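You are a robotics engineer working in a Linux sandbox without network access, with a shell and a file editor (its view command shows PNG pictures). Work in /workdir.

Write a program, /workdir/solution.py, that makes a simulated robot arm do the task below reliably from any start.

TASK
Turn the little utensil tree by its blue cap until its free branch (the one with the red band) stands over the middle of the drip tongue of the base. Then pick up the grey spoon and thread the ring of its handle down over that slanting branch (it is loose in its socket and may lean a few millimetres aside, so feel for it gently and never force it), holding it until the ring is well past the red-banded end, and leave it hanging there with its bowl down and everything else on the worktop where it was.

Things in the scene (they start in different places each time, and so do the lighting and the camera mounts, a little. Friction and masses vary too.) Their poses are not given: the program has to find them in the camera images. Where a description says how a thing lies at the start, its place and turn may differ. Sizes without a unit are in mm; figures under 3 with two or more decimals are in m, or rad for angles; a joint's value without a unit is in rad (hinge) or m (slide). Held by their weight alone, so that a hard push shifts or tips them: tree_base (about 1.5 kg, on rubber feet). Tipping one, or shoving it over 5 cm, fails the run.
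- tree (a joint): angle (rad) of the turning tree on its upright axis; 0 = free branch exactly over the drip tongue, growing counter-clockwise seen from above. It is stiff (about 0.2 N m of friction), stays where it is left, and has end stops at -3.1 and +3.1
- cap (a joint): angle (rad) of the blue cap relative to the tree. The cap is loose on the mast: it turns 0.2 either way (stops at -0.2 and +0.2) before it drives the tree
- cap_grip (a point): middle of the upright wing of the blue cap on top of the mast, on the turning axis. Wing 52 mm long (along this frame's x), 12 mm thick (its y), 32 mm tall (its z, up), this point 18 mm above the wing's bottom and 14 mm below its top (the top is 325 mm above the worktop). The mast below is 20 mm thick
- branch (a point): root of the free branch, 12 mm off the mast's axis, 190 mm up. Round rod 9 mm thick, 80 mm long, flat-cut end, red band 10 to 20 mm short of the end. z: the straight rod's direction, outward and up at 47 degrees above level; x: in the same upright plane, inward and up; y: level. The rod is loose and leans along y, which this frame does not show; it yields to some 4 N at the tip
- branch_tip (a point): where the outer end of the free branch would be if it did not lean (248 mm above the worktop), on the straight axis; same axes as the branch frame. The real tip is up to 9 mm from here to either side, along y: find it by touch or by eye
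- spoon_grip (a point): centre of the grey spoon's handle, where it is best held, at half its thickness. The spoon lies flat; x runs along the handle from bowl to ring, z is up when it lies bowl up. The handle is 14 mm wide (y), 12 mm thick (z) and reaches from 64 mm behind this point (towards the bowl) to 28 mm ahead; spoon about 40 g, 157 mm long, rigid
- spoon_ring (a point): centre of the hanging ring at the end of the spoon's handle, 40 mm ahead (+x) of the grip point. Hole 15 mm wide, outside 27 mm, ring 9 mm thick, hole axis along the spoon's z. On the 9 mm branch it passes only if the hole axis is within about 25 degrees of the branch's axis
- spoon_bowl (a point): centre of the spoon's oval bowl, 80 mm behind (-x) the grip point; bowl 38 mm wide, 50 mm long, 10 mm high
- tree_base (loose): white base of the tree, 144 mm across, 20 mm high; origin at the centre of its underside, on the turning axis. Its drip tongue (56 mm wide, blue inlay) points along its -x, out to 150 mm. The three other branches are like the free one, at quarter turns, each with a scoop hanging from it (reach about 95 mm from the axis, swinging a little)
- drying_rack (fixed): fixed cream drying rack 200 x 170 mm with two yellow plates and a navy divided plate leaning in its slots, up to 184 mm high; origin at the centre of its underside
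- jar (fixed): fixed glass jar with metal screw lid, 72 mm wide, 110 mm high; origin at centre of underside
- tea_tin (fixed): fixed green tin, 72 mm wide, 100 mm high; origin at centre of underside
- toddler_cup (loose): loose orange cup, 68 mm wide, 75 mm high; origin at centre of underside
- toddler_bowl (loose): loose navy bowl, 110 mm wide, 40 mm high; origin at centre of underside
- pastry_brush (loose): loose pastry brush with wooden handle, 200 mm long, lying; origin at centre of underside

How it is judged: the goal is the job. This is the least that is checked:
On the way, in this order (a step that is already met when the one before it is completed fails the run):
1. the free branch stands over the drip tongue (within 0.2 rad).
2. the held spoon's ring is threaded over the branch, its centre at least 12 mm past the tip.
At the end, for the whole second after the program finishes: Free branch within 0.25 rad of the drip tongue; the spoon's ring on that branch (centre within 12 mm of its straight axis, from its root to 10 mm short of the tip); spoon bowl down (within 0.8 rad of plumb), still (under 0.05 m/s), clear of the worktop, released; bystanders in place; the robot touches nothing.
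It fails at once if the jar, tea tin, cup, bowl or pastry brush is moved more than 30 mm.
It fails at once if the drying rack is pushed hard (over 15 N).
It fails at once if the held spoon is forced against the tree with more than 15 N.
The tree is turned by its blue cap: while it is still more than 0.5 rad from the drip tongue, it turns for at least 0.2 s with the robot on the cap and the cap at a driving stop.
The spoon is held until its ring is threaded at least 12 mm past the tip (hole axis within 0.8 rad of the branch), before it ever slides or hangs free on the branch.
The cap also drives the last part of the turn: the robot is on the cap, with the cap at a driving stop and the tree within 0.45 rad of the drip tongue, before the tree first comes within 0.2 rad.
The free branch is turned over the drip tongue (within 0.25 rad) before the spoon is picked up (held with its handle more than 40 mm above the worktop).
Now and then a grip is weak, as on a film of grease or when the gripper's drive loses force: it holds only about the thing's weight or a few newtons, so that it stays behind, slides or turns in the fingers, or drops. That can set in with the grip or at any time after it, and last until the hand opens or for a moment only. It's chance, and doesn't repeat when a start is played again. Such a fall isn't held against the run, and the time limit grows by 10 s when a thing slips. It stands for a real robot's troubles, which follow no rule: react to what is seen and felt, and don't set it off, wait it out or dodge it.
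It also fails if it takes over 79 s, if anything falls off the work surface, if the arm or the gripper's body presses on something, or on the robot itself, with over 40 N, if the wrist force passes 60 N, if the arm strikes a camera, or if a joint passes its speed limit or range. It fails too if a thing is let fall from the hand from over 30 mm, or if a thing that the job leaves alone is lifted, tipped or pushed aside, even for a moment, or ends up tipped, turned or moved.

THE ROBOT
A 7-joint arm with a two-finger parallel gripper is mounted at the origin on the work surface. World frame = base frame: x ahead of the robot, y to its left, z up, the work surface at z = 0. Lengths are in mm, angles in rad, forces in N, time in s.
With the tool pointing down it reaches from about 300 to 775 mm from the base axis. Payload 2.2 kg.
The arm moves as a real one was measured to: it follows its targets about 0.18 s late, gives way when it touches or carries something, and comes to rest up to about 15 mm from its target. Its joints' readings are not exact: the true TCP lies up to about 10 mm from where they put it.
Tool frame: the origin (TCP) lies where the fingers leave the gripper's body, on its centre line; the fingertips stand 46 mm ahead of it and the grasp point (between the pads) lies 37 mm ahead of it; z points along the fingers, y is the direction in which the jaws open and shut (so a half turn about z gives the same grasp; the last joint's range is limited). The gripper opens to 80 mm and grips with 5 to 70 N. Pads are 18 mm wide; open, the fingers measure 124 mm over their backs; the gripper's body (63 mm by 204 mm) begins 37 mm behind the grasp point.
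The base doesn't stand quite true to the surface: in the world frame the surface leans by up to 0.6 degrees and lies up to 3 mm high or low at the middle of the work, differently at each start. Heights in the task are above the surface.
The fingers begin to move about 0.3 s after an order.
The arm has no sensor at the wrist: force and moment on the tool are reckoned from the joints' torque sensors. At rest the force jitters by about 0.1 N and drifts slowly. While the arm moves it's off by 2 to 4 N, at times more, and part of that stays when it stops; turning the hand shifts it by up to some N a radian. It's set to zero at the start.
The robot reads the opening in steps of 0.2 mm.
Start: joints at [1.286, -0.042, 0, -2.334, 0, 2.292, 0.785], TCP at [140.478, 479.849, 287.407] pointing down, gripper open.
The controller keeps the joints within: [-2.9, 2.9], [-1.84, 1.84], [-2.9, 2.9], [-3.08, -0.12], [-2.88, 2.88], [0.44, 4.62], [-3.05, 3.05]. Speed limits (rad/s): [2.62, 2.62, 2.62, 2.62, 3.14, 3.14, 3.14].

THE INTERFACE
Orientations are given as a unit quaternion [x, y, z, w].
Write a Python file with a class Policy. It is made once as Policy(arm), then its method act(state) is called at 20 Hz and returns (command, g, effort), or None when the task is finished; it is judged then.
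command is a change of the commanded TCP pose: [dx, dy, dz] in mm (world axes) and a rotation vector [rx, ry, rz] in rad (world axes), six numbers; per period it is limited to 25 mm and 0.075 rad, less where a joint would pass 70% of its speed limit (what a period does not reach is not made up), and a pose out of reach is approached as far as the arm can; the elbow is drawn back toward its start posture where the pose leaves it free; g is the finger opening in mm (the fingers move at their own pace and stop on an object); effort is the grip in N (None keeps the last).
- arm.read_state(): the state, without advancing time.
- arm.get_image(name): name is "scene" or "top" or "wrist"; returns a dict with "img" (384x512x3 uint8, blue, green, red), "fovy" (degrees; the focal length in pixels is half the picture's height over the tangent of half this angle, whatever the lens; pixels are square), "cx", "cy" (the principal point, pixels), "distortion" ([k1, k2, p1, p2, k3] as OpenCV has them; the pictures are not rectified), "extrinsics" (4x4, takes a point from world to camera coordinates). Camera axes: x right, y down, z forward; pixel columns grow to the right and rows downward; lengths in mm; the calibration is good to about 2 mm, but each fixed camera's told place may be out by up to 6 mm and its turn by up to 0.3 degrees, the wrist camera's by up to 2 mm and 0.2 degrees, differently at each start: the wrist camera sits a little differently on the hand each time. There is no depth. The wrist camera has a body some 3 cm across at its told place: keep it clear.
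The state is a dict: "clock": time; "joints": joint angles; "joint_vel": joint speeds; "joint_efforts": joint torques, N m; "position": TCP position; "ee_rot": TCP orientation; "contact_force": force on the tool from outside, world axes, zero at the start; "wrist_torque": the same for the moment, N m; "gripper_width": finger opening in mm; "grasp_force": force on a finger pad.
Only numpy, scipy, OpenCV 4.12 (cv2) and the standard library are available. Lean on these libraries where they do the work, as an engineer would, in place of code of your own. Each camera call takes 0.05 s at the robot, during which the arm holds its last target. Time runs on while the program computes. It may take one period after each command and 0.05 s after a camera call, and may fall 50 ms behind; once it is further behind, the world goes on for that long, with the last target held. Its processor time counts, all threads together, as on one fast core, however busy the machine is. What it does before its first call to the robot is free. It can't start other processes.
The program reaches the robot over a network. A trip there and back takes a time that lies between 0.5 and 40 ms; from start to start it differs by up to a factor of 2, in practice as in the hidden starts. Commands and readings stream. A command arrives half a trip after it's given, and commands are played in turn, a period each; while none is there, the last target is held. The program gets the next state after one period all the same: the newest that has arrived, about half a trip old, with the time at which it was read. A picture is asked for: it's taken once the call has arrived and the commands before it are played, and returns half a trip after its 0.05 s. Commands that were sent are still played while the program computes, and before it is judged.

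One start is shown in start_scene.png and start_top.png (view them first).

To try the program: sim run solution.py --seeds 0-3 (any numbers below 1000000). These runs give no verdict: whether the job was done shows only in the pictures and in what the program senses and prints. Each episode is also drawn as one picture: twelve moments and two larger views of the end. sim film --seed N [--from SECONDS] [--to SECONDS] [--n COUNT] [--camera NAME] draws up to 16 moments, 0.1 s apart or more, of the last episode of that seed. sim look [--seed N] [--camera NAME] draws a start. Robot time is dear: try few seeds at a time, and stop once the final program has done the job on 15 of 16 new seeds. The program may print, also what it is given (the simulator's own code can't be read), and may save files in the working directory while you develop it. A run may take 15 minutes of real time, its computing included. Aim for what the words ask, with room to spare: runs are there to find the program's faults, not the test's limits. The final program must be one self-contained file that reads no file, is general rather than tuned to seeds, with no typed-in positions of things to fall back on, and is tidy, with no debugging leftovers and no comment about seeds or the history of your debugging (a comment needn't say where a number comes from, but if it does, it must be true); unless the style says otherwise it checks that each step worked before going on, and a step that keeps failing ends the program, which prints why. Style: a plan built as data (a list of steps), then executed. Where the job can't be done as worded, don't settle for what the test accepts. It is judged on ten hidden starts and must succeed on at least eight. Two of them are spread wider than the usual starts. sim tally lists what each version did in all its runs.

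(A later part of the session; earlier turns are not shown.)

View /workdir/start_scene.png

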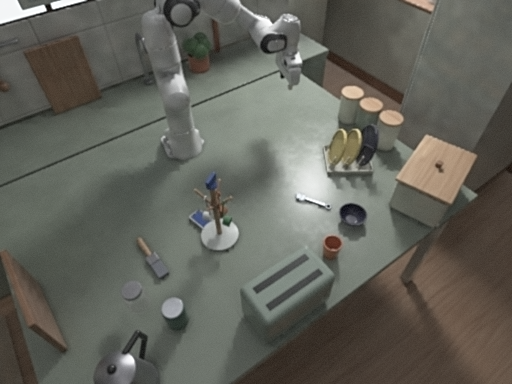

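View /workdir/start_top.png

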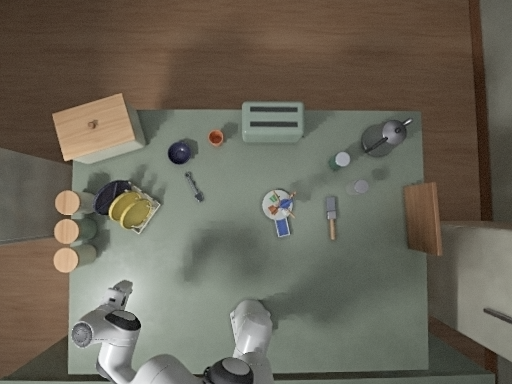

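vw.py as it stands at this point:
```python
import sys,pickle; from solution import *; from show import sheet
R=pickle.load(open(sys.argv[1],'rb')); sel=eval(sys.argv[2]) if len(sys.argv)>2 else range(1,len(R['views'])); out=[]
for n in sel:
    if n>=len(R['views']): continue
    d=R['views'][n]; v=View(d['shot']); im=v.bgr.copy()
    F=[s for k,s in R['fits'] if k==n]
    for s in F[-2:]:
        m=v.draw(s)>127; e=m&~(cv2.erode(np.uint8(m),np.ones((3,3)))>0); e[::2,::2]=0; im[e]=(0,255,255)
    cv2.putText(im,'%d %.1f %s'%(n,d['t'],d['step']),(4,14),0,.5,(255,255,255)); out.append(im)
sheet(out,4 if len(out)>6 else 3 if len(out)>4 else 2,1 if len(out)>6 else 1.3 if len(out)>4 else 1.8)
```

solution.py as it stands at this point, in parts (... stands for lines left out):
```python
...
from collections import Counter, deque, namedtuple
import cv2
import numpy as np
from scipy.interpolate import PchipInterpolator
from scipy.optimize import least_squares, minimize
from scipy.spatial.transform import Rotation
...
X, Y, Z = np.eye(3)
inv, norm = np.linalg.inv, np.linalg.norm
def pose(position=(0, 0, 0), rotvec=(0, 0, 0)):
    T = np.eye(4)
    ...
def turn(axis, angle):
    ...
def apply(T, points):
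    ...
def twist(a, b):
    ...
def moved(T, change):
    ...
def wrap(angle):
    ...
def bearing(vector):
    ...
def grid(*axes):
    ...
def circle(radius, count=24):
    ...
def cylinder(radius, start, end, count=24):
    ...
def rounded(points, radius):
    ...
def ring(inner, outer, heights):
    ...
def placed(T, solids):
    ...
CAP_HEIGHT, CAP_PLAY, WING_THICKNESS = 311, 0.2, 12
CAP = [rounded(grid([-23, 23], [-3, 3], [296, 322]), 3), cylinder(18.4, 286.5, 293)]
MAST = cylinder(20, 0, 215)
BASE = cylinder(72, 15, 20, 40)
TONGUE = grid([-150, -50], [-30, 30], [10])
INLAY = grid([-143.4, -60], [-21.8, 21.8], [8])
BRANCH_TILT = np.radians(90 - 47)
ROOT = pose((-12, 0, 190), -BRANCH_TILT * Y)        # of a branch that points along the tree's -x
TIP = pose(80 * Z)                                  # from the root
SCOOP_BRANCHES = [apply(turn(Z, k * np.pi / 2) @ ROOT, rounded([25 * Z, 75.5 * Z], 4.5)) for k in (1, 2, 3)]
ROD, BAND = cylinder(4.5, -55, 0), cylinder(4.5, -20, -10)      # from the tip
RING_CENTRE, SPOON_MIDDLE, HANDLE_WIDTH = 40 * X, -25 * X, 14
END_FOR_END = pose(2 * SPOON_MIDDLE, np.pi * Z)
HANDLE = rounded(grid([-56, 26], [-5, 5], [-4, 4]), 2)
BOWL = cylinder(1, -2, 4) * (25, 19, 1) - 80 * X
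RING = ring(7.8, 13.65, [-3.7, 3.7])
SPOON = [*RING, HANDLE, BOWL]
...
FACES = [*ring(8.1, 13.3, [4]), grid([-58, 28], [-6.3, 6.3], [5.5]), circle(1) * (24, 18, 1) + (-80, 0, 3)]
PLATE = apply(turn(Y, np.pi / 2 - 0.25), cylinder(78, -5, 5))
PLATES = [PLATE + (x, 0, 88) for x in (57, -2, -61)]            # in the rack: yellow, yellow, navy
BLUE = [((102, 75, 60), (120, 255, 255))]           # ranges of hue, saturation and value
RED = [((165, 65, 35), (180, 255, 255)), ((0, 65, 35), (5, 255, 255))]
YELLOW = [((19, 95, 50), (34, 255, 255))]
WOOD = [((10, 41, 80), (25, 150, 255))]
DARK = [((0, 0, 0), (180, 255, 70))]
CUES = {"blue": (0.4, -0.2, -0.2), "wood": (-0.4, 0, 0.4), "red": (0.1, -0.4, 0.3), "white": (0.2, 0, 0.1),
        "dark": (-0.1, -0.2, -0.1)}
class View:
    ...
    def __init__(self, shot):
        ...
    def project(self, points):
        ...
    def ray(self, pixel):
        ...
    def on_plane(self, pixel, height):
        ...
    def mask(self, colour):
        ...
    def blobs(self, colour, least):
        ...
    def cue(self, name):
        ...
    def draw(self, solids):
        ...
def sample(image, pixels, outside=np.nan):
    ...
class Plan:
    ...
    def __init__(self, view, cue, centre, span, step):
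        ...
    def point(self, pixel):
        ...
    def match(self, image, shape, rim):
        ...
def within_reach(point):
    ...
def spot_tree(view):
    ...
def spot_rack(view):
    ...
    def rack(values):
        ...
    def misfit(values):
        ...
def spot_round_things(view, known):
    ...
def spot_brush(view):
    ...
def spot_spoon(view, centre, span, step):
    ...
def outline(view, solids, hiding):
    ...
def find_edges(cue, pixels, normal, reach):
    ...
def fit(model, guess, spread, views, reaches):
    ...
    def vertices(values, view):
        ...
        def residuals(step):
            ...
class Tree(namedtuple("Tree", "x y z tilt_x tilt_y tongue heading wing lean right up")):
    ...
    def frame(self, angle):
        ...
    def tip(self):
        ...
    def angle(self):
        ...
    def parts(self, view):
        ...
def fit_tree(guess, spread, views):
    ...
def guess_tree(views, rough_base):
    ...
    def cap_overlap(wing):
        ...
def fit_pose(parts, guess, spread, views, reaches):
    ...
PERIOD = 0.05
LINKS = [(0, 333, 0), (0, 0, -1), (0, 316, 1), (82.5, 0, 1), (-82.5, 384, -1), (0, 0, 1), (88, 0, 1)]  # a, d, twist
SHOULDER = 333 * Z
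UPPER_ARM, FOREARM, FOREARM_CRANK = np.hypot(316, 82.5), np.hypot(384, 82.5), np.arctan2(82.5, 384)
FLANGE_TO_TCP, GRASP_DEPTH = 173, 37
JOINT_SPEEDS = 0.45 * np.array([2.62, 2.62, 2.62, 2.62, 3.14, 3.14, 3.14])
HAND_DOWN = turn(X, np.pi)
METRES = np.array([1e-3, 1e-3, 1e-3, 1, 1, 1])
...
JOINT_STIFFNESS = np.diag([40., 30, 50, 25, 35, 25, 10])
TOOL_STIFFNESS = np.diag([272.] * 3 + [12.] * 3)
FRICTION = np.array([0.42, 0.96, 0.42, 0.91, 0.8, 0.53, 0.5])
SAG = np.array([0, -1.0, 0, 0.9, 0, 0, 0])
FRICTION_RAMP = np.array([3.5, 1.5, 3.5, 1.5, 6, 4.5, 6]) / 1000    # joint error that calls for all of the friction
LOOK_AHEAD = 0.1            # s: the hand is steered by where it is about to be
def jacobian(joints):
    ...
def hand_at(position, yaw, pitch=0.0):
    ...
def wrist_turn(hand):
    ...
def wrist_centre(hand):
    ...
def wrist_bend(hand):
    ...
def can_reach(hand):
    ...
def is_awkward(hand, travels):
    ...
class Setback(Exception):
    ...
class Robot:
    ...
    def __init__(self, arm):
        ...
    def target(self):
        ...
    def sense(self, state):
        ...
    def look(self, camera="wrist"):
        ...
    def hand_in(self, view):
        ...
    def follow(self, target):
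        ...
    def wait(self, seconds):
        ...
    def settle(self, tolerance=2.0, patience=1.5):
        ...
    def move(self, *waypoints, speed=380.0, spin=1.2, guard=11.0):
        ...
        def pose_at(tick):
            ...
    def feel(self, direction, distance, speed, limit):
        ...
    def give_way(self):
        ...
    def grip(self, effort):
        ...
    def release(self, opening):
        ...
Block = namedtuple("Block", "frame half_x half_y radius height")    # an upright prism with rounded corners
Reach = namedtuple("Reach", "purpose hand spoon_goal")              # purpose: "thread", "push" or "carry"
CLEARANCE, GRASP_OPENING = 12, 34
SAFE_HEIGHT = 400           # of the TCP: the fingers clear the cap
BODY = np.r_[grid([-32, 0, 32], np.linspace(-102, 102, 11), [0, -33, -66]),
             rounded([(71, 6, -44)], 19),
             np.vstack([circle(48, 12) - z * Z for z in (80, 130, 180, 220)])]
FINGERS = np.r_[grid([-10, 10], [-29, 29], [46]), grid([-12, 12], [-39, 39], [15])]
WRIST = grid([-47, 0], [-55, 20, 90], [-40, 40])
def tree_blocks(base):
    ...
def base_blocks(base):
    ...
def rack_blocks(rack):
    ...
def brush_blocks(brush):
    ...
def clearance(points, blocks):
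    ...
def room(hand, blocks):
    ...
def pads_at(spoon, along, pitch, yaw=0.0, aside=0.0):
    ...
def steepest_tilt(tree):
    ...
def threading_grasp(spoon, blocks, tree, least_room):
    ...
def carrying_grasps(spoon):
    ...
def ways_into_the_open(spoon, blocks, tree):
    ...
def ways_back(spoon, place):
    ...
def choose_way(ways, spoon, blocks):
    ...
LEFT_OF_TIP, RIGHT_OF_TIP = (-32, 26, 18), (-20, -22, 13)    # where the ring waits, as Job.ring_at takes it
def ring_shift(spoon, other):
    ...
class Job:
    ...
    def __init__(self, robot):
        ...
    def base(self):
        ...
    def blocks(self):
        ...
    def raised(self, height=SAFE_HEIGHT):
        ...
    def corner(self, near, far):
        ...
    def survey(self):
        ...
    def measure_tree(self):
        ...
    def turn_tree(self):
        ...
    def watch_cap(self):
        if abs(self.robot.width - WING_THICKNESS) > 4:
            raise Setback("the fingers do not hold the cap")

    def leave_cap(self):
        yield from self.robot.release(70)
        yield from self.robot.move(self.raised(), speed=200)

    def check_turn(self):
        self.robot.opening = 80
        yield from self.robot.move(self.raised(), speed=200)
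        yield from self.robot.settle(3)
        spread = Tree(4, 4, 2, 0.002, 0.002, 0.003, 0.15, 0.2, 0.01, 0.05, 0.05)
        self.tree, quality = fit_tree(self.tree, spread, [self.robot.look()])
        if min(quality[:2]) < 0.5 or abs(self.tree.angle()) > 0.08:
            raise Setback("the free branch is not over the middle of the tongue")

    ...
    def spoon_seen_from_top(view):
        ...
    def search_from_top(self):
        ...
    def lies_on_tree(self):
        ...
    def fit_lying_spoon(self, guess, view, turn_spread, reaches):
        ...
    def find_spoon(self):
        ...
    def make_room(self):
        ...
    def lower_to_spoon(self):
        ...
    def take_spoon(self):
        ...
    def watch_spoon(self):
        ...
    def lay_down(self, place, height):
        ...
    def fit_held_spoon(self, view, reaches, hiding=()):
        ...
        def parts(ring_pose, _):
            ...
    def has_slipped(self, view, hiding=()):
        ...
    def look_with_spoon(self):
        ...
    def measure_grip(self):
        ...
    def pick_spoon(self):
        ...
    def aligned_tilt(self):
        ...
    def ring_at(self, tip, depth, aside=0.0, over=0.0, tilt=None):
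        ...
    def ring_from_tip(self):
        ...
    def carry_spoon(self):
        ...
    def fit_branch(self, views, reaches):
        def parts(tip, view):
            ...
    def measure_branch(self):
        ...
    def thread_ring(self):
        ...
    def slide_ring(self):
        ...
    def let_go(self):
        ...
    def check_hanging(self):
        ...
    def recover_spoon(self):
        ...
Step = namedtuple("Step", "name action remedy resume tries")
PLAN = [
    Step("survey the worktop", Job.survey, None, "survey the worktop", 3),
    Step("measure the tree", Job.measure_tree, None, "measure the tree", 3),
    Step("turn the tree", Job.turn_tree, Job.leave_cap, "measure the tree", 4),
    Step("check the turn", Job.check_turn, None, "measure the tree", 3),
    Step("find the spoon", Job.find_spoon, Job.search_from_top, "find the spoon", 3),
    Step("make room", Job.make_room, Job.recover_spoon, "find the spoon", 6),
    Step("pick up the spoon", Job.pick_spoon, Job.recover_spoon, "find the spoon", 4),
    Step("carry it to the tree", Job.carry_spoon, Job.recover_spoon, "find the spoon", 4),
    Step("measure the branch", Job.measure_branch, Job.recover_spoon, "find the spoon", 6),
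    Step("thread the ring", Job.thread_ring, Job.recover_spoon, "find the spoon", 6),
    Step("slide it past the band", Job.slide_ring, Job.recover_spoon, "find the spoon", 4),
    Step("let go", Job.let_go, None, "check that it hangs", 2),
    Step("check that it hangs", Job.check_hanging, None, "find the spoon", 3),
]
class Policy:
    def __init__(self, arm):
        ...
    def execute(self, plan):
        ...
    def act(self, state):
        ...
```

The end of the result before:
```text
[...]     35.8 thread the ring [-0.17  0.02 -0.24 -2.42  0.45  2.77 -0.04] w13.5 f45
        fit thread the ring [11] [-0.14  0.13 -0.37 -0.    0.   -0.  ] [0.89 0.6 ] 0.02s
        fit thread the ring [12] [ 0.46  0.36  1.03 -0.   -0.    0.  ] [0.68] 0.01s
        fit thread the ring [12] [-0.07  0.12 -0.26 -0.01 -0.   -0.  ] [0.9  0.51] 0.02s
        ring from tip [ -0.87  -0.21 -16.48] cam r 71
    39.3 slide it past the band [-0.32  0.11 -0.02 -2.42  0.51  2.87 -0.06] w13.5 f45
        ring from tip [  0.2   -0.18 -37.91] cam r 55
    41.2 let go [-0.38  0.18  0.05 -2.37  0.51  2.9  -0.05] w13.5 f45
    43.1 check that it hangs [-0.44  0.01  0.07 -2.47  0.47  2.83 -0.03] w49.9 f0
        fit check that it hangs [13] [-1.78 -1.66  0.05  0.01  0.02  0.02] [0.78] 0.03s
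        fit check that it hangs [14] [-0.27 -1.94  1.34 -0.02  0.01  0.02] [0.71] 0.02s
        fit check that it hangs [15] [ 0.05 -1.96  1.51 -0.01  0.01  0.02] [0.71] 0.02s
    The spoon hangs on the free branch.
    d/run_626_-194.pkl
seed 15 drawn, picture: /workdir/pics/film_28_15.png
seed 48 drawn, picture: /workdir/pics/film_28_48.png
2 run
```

```bash
cd /workdir && python3 vw.py d/run_581_-198.pkl "[1,2,3,4,5,15]"; sim tally | tail -2
```

View /workdir/m.png

```text
version 11, dev.py: 2 runs, on seeds 15,48; peak wrist force 9 N, highest fall 6 mm, largest shift of a thing to be left alone 0 mm
The program as it stands hasn't run.
```

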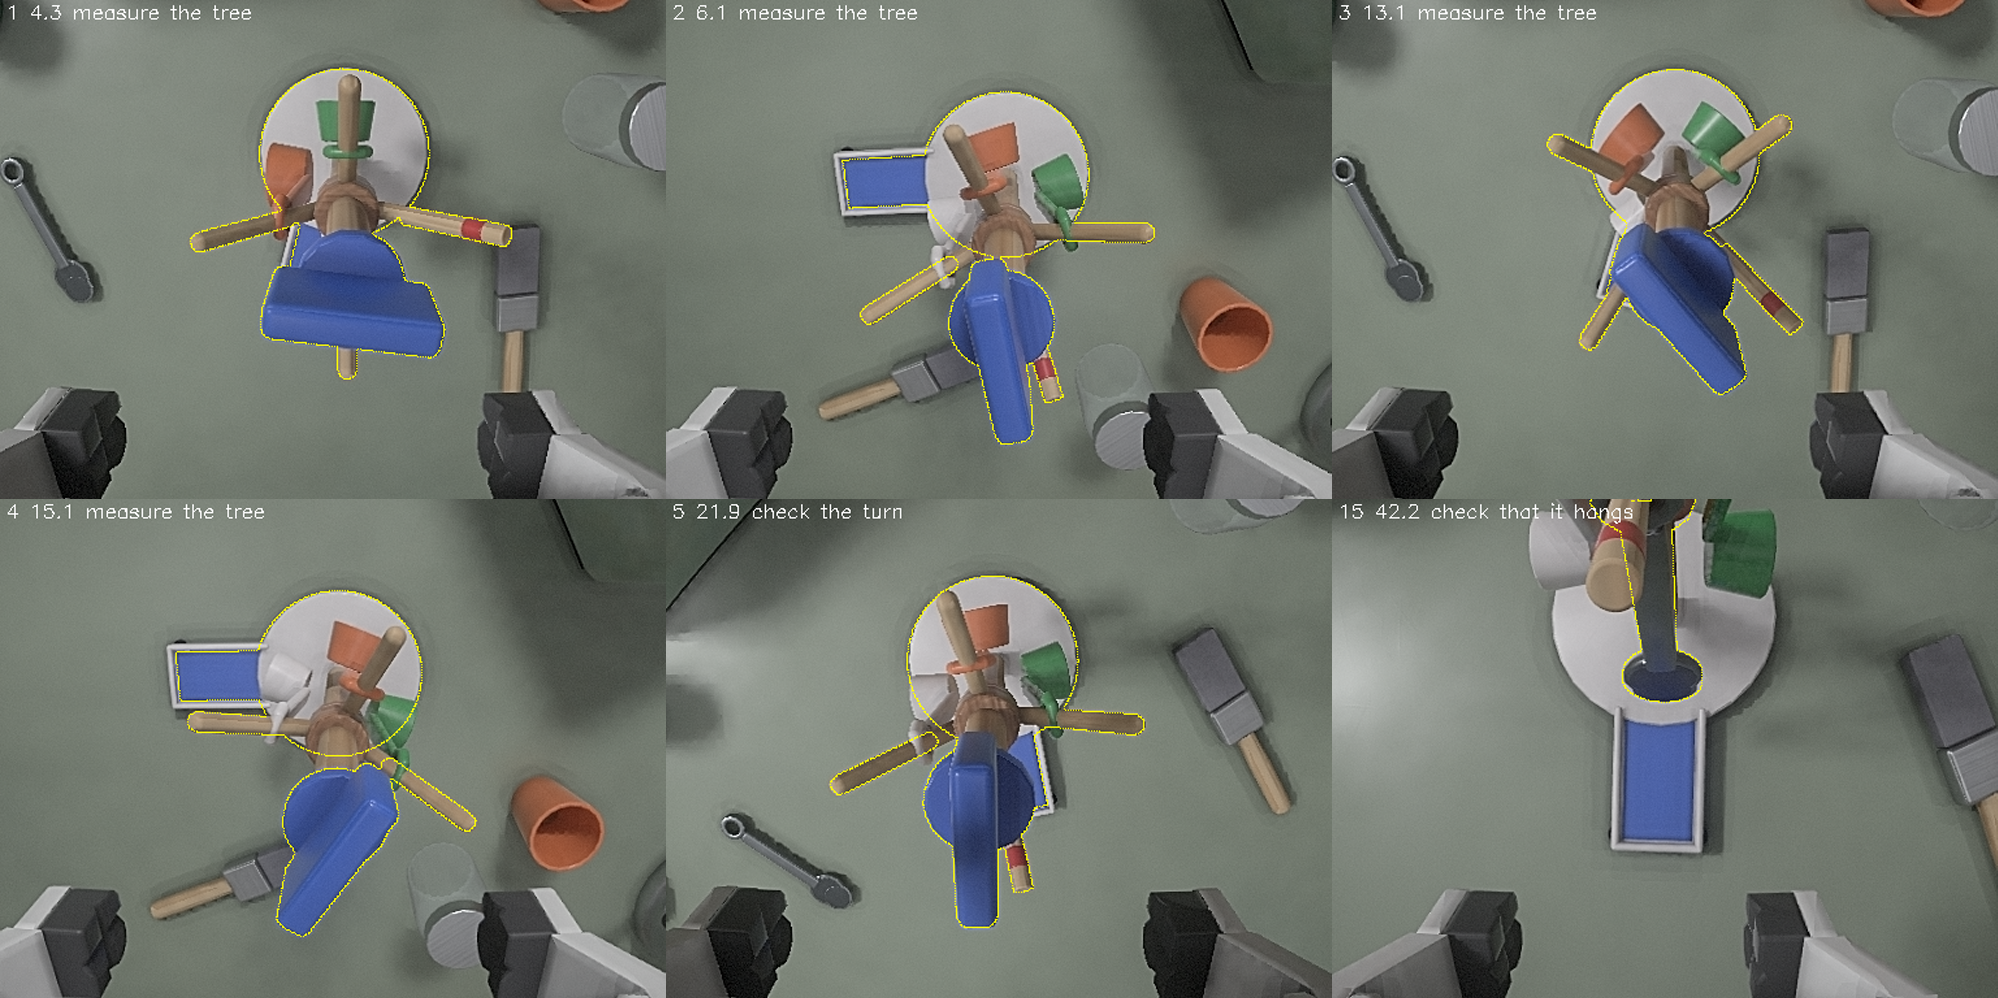

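```bash
cd /workdir && cat > a28.py <<'E'
from solution import *; import pickle,glob,os
for f in sorted(glob.glob('d/run_*'),key=os.path.getmtime):
    V=pickle.load(open(f,'rb'))['views']; C=[x for x in V if x['step']=='check the turn']
    if not C: continue
    t=Tree(*C[-1]['tree']); t2,q=fit_tree(t,Tree(4,4,2,.002,.002,.1,.15,.2,.01,.05,.05),[View(C[-1]['shot'])])
    H=[x for x in V if x['step']=='check that it hangs']; r=''
    if H:
        b=t.frame(t.tongue); P=lambda T,_:[("blue",[apply(T,INLAY)],[apply(T,BASE)]),("white",[apply(T,BASE)],[apply(T,TONGUE),apply(T,cylinder(50,20,200))])]
        T,q2=fit_pose(P,b,(8,8,3,.005,.005,.1),[View(H[-1]['shot'])],(22,14,8,4,4)); r='%.3f'%bearing((inv(b)@T)[:3,0]),q2.round(2)
    print(f[6:-4].ljust(9),'tongue change %.3f angle %.3f'%(t2.tongue-t.tongue,t2.angle()),q[3].round(2),r)
E
python3 a28.py
```

```text
596_-236  tongue change -0.007 angle 0.024 1.0 ('-0.006', array([0.31, 1.  ]))
459_-10   tongue change 0.001 angle -0.001 1.0 ('0.002', array([0.97, 0.97]))
629_-17   tongue change -0.000 angle -0.001 1.0 ('-0.002', array([1.  , 0.87]))
528_-163  tongue change -0.038 angle 0.034 1.0 ('-0.034', array([1.  , 0.95]))
641_-170  tongue change -0.000 angle 0.002 1.0 ('0.005', array([1.  , 0.89]))
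566_-17   tongue change -0.004 angle 0.004 1.0 ('0.002', array([1.  , 0.92]))
608_-54   tongue change -0.013 angle 0.012 1.0 ('-0.007', array([1.  , 0.71]))
662_-131  tongue change 0.001 angle -0.001 1.0 ('-0.004', array([1.  , 0.91]))
538_-204  tongue change -0.023 angle 0.018 1.0 ('-0.018', array([1.  , 0.93]))
613_-160  tongue change -0.001 angle -0.001 1.0 ('-0.001', array([1.  , 0.95]))
517_-139  tongue change -0.006 angle 0.007 1.0 ('-0.001', array([1.  , 0.98]))
587_-260  tongue change -0.018 angle 0.020 1.0 ('-0.016', array([1.  , 0.94]))
506_-26   tongue change 0.004 angle -0.004 1.0 ('0.004', array([1.  , 0.94]))
583_-5    tongue change -0.017 angle 0.012 1.0 ('-0.016', array([1.  , 0.93]))
663_-267  tongue change -0.007 angle 0.003 1.0 ('0.004', array([1.  , 0.89]))
524_-126  tongue change -0.013 angle 0.007 1.0 ('0.017', array([1.  , 0.93]))
656_5     tongue change -0.000 angle 0.002 1.0 ('0.002', array([1.  , 0.88]))
626_-194  tongue change -0.004 angle 0.001 1.0 ('-0.007', array([1.  , 0.95]))
581_-198  tongue change -0.011 angle 0.010 1.0 ('-0.002', array([1.  , 0.94]))
```

```bash
cd /workdir && python3 - <<'E'
s=open('solution.py').read()
def rep(a,b,n=1):
    global s
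    assert s.count(a)==n,a
    s=s.replace(a,b)
rep("Tree(4, 4, 2, 0.002, 0.002, 0.003, 0.15,","Tree(4, 4, 2, 0.002, 0.002, 0.06, 0.15,")
rep('''    def check_turn(self):
''','''    def check_turn(self):
        """Measure branch and tongue again, as the base may turn a little with the tree."""
''')
open('solution.py','w').write(s)
import ast,re
t=ast.parse(s); names=set()
for n in ast.walk(t):
    if isinstance(n,(ast.FunctionDef,ast.ClassDef)): names.add(n.name)
    if isinstance(n,ast.Name) and isinstance(n.ctx,ast.Store): names.add(n.id)
    if isinstance(n,ast.Attribute) and isinstance(n.ctx,ast.Store): names.add(n.attr)
print([n for n in names if len(re.findall(r'\b'+n+r'\b',s))<2])
E
awk 'length>120{print FNR}' solution.py; grep -n -i 'seed\|debug\|print\|open(' solution.py; sed -n '/^# -* room for the hand/,/# Turning the tree/p' solution.py
```

```text
['act']
730:def ways_into_the_open(spoon, blocks, tree):
937:        ways = [] if self.lies_on_tree() else list(ways_into_the_open(self.spoon, blocks, self.tree))
1220:                print(f"{self.robot.state['clock']:.1f} s, {step.name}: {setback}")
1225:                print(f"Stopping: '{step.name}' has not worked in {step.tries} tries.")
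1228:        print("The spoon hangs on the free branch.")
# ---------------------------------------------------------------- room for the hand

Block = namedtuple("Block", "frame half_x half_y radius height")    # an upright prism with rounded corners
Reach = namedtuple("Reach", "purpose hand spoon_goal")              # purpose: "thread", "push" or "carry"

CLEARANCE, GRASP_OPENING = 12, 34
SAFE_HEIGHT = 400           # of the TCP: the fingers clear the cap
BODY = np.r_[grid([-32, 0, 32], np.linspace(-102, 102, 11), [0, -33, -66]),
             rounded([(71, 6, -44)], 19),
             np.vstack([circle(48, 12) - z * Z for z in (80, 130, 180, 220)])]
FINGERS = np.r_[grid([-10, 10], [-29, 29], [46]), grid([-12, 12], [-39, 39], [15])]
WRIST = grid([-47, 0], [-55, 20, 90], [-40, 40])


def tree_blocks(base):
    """The turned tree above its base: the scoops beside and behind, the free branch, the cap."""
    return [Block(base, 0, 55, 30, 255), Block(base @ pose(28 * X), 28, 0, 30, 255),
            Block(base @ pose(-35 * X), 30, 5, 8, 255), Block(base, 0, 0, 28, 326)]


def base_blocks(base):
    return [Block(base, 0, 0, 72, 20), Block(base @ pose(-110 * X), 40, 28, 0, 14)]


def rack_blocks(rack):
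    """The tray, then the leaning pegs and plates in three tiers."""
    return [Block(rack, 100, 85, 0, 20), Block(rack, 90, 70, 0, 45), Block(rack, 82, 80, 0, 85),
            Block(rack @ pose(-20 * X), 85, 80, 0, 184)]


def brush_blocks(brush):
    return [] if brush is None else [Block(brush @ pose(50 * X), 50, 22, 0, 20), Block(brush, 90, 0, 12, 20)]


def clearance(points, blocks):
    """The least distance of the points from the blocks.  Room overhead counts more, as heights are known best."""
    gaps = []
    for block in blocks:
        x, y, z = ((points - block.frame[:3, 3]) @ block.frame[:3, :3]).T
        aside = np.hypot(np.maximum(abs(x) - block.half_x, 0), np.maximum(abs(y) - block.half_y, 0))
        gaps.append(np.maximum(aside - block.radius, 2.5 * (z - block.height)).min())
    return min(gaps)


def room(hand, blocks):
    """The clearance of the fingers, the gripper's body, the camera and the wrist, if the arm can go there."""
    if not can_reach(hand):
        return -np.inf
    wrist = wrist_centre(hand)
    return clearance(np.r_[apply(hand, np.r_[BODY, FINGERS]), apply(pose(wrist, Z * bearing(wrist)), WRIST)], blocks)


def pads_at(spoon, along, pitch, yaw=0.0, aside=0.0):
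    """The hand with its pads at the spoon's handle and its fingertips as low as the spoon's underside."""
    rise = 9 * (np.cos(pitch) + abs(np.sin(pitch))) - 6
    return spoon @ hand_at((along, aside, rise), yaw, pitch) @ pose(-GRASP_DEPTH * Z)


def steepest_tilt(tree):
    """How far the hand can tilt in front of the branch before the elbow is folded to its limit."""
    return np.clip((np.hypot(tree.x, tree.y) - 420) / 260, 0.03, 0.6)


def threading_grasp(spoon, blocks, tree, least_room):
    """The roomiest grasp to thread from, or None if there is too little room for one.

    It is near the spoon's balance point, and leans towards the ring so that the hand tilts less at the branch.
    The nearer the tree, the more it leans: that keeps the elbow off its limit and the wrist from straightening.
    """
    lean = np.interp(np.hypot(tree.x, tree.y), [550, 640], [0.5, 0.36])
    grasps = [pads_at(spoon, -8 - 42 * pitch, pitch) for pitch in (lean, lean - 0.06)]
    gaps = [min(room(hand, blocks), 2 * CLEARANCE) for hand in grasps]
    hand = grasps[np.argmax(gaps)]
    return hand if max(gaps) > least_room and not is_awkward(hand, True) else None


def carrying_grasps(spoon):
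    return [pads_at(spoon, along, lean) for along, lean in grid([-25, -42, 0], [0, -0.3])]


def ways_into_the_open(spoon, blocks, tree):
    """Short pushes and carries that leave more room to grasp the spoon, with their costs."""
    points = np.vstack(SPOON)[::5]
    least_gap = min(clearance(apply(spoon, points), blocks), 6)
    for x, y in grid([0, -50, -100, -150], [0, 45, -45, 55, -55, 70, -70, 90, -90, 120, -120])[1:]:
        way = [spoon @ pose(share * np.r_[x, y, 0]) for share in (0.3, 0.6, 1)]
        goal, side = way[-1], np.sign(y)
        if norm(goal[:2, 3]) < 370 or min(clearance(apply(place, points), blocks) for place in way) < least_gap:
            continue
        in_the_open = threading_grasp(goal, blocks, tree, CLEARANCE + 6) is not None
        if in_the_open:
            for hand in carrying_grasps(spoon):
                yield np.hypot(x, y) + 60, Reach("carry", hand, goal)
        if abs(x) < 0.75 * abs(y) and (in_the_open or max(room(hand, blocks) for hand in carrying_grasps(goal)) > 4):
            for lean in (0.45, -0.45, 0.35, -0.35, 0.6, -0.6):  # the hand turned across, narrow side to the obstacle
                hand = pads_at(spoon, -22, lean, side * np.sign(lean) * np.pi / 2, -23 * side)
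                yield abs(y) + 4 * abs(x) + 300 * (not in_the_open), Reach("push", hand, goal)


def ways_back(spoon, place):
    """Grasps by which a fallen spoon might be carried to a place, with their costs."""
    for along, lean, yaw in grid([-25, -44, -5, 12], [0, -0.2, 0.2, -0.35, 0.35, -0.55, 0.55], [0, np.pi]):
        for swivel in (0, 0.4):
            yield (abs(along + 28) + 60 * abs(lean) + yaw + 100 * swivel,
                   Reach("carry", pads_at(spoon, along, lean, yaw), place @ turn(Z, -swivel)))


def choose_way(ways, spoon, blocks):
    """The cheapest way with room to spare and a bent wrist at both its ends, or else the nearest to that."""
    rated = []
    for cost, way in ways:
        ends = [way.hand, way.spoon_goal @ inv(spoon) @ way.hand]
        gap = min(CLEARANCE, *(room(hand, blocks) for hand in ends))
        if gap > 0:
            rated.append((gap - 6 * any(is_awkward(hand, way.purpose == "carry") for hand in ends), -cost, way))
    return max(rated, key=lambda rating: rating[:2])[2] if rated else None


# ---------------------------------------------------------------- the steps

LEFT_OF_TIP, RIGHT_OF_TIP = (-32, 26, 18), (-20, -22, 13)    # where the ring waits, as Job.ring_at takes it


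def ring_shift(spoon, other):
    return norm(apply(spoon, RING_CENTRE) - apply(other, RING_CENTRE))


class Job:
    """What is known of the scene, and the steps of the job.  A step may return the name of the next."""

    def __init__(self, robot):
        self.robot = robot
        self.home = robot.hand
        self.rough_base = self.tree = None
        self.bystanders = []        # as blocks
        self.spoon = None           # its pose where it lies
        self.spoon_from_top = None  # the same as the top camera saw it, until the wrist camera has
        self.on_edge = False        # whether it has fallen so
        self.free_place = None      # a pose from which it has been picked up
        self.reach = None           # how the hand is to get at it
        self.held = None            # its pose in the hand
        self.gripped = None         # the same when the fingers closed
        self.retries = 0            # at the branch, with this grip
        self.tip = None             # the pose of the free branch's real tip, while the hand is near it

    def base(self):
        return self.tree.frame(self.tree.tongue)

    def blocks(self):
        """What the hand keeps clear of.  The fingers may come down on the base if the spoon has fallen there."""
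        base = [] if self.lies_on_tree() else base_blocks(self.base())
        return self.bystanders + tree_blocks(self.base()) + base

    def raised(self, height=SAFE_HEIGHT):
        target = self.robot.target
        return pose(Z * max(height - target[2, 3], 0)) @ target

    def corner(self, near, far):
        """A waypoint between a pose in front of the tree and one elsewhere, that keeps the hand off the tree."""
        a, b = apply(inv(self.base()), [near[:3, 3], far[:3, 3]])
        shift = self.base()[:3, :3] @ (0, np.clip(b[1], -230, 230) - a[1], 0)
        position = near[:2, 3] + shift[:2]
        position *= max(1, 330 / norm(position))
        return hand_at(np.r_[position, near[2, 3]], bearing(near[:3, 0]))

    # Turning the tree
```

```bash
cd /workdir && python3 - <<'E'
s=open('solution.py').read()
a=s.index('BODY = np.r_'); b=s.index('FINGERS =')
s=s[:a]+'''BODY = np.r_[grid([-32, 0, 32], np.linspace(-102, 102, 11), [0, -33, -66]),     # the gripper's body
             rounded([(71, 6, -44)], 19),                                       # the wrist camera
             np.vstack([circle(48, 12) - z * Z for z in (80, 130, 180, 220)])]  # the last link
'''+s[b:]
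open('solution.py','w').write(s)
E
md5sum solution.py; sim run solution.py --seeds 1000-1003
cat > ends.py <<'E'
import sys,glob,os,cv2,numpy as np
o=[]
for s in sys.argv[1:]:
    im=cv2.imread(max(glob.glob(f'pics/film_*_{s}.png'),key=os.path.getmtime))[675:]
    cv2.putText(im,s,(10,60),0,1,(0,255,255),2); o.append(cv2.resize(im,None,fx=.8,fy=.8))
if len(o)%2:o.append(o[0]*0)
cv2.imwrite('m.png',np.vstack([np.hstack(o[i:i+2]) for i in range(0,len(o),2)]))
E
python3 ends.py 1000 1001 1002 1003
```

View /workdir/m.png

```text
39edf9e751f2cd222e9e878f717f414a  solution.py
seed 1000: ran (34.83 s, 0.79 s of it while the program computed)
  peaks (forces smoothed over 0.04 s; joint_speed as a share of its limit): {'wrist_N': 6.93, 'joint_speed': 0.45}
  printed:
    The spoon hangs on the free branch.
seed 1001: ran (35.93 s, 0.8 s of it while the program computed)
  peaks (forces smoothed over 0.04 s; joint_speed as a share of its limit): {'wrist_N': 7.49, 'joint_speed': 0.49}
  printed:
    The spoon hangs on the free branch.
seed 1002: ran (35.88 s, 0.78 s of it while the program computed)
  peaks (forces smoothed over 0.04 s; joint_speed as a share of its limit): {'wrist_N': 8.0, 'joint_speed': 0.44}
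  printed:
    The spoon hangs on the free branch.
seed 1003: ran (36.98 s, 0.77 s of it while the program computed)
  peaks (forces smoothed over 0.04 s; joint_speed as a share of its limit): {'wrist_N': 7.83, 'joint_speed': 0.42}
  printed:
    The spoon hangs on the free branch.
seed 1000 drawn, picture: /workdir/pics/film_32_1000.png
seed 1001 drawn, picture: /workdir/pics/film_32_1001.png
seed 1002 drawn, picture: /workdir/pics/film_32_1002.png
seed 1003 drawn, picture: /workdir/pics/film_32_1003.png
4 run
```

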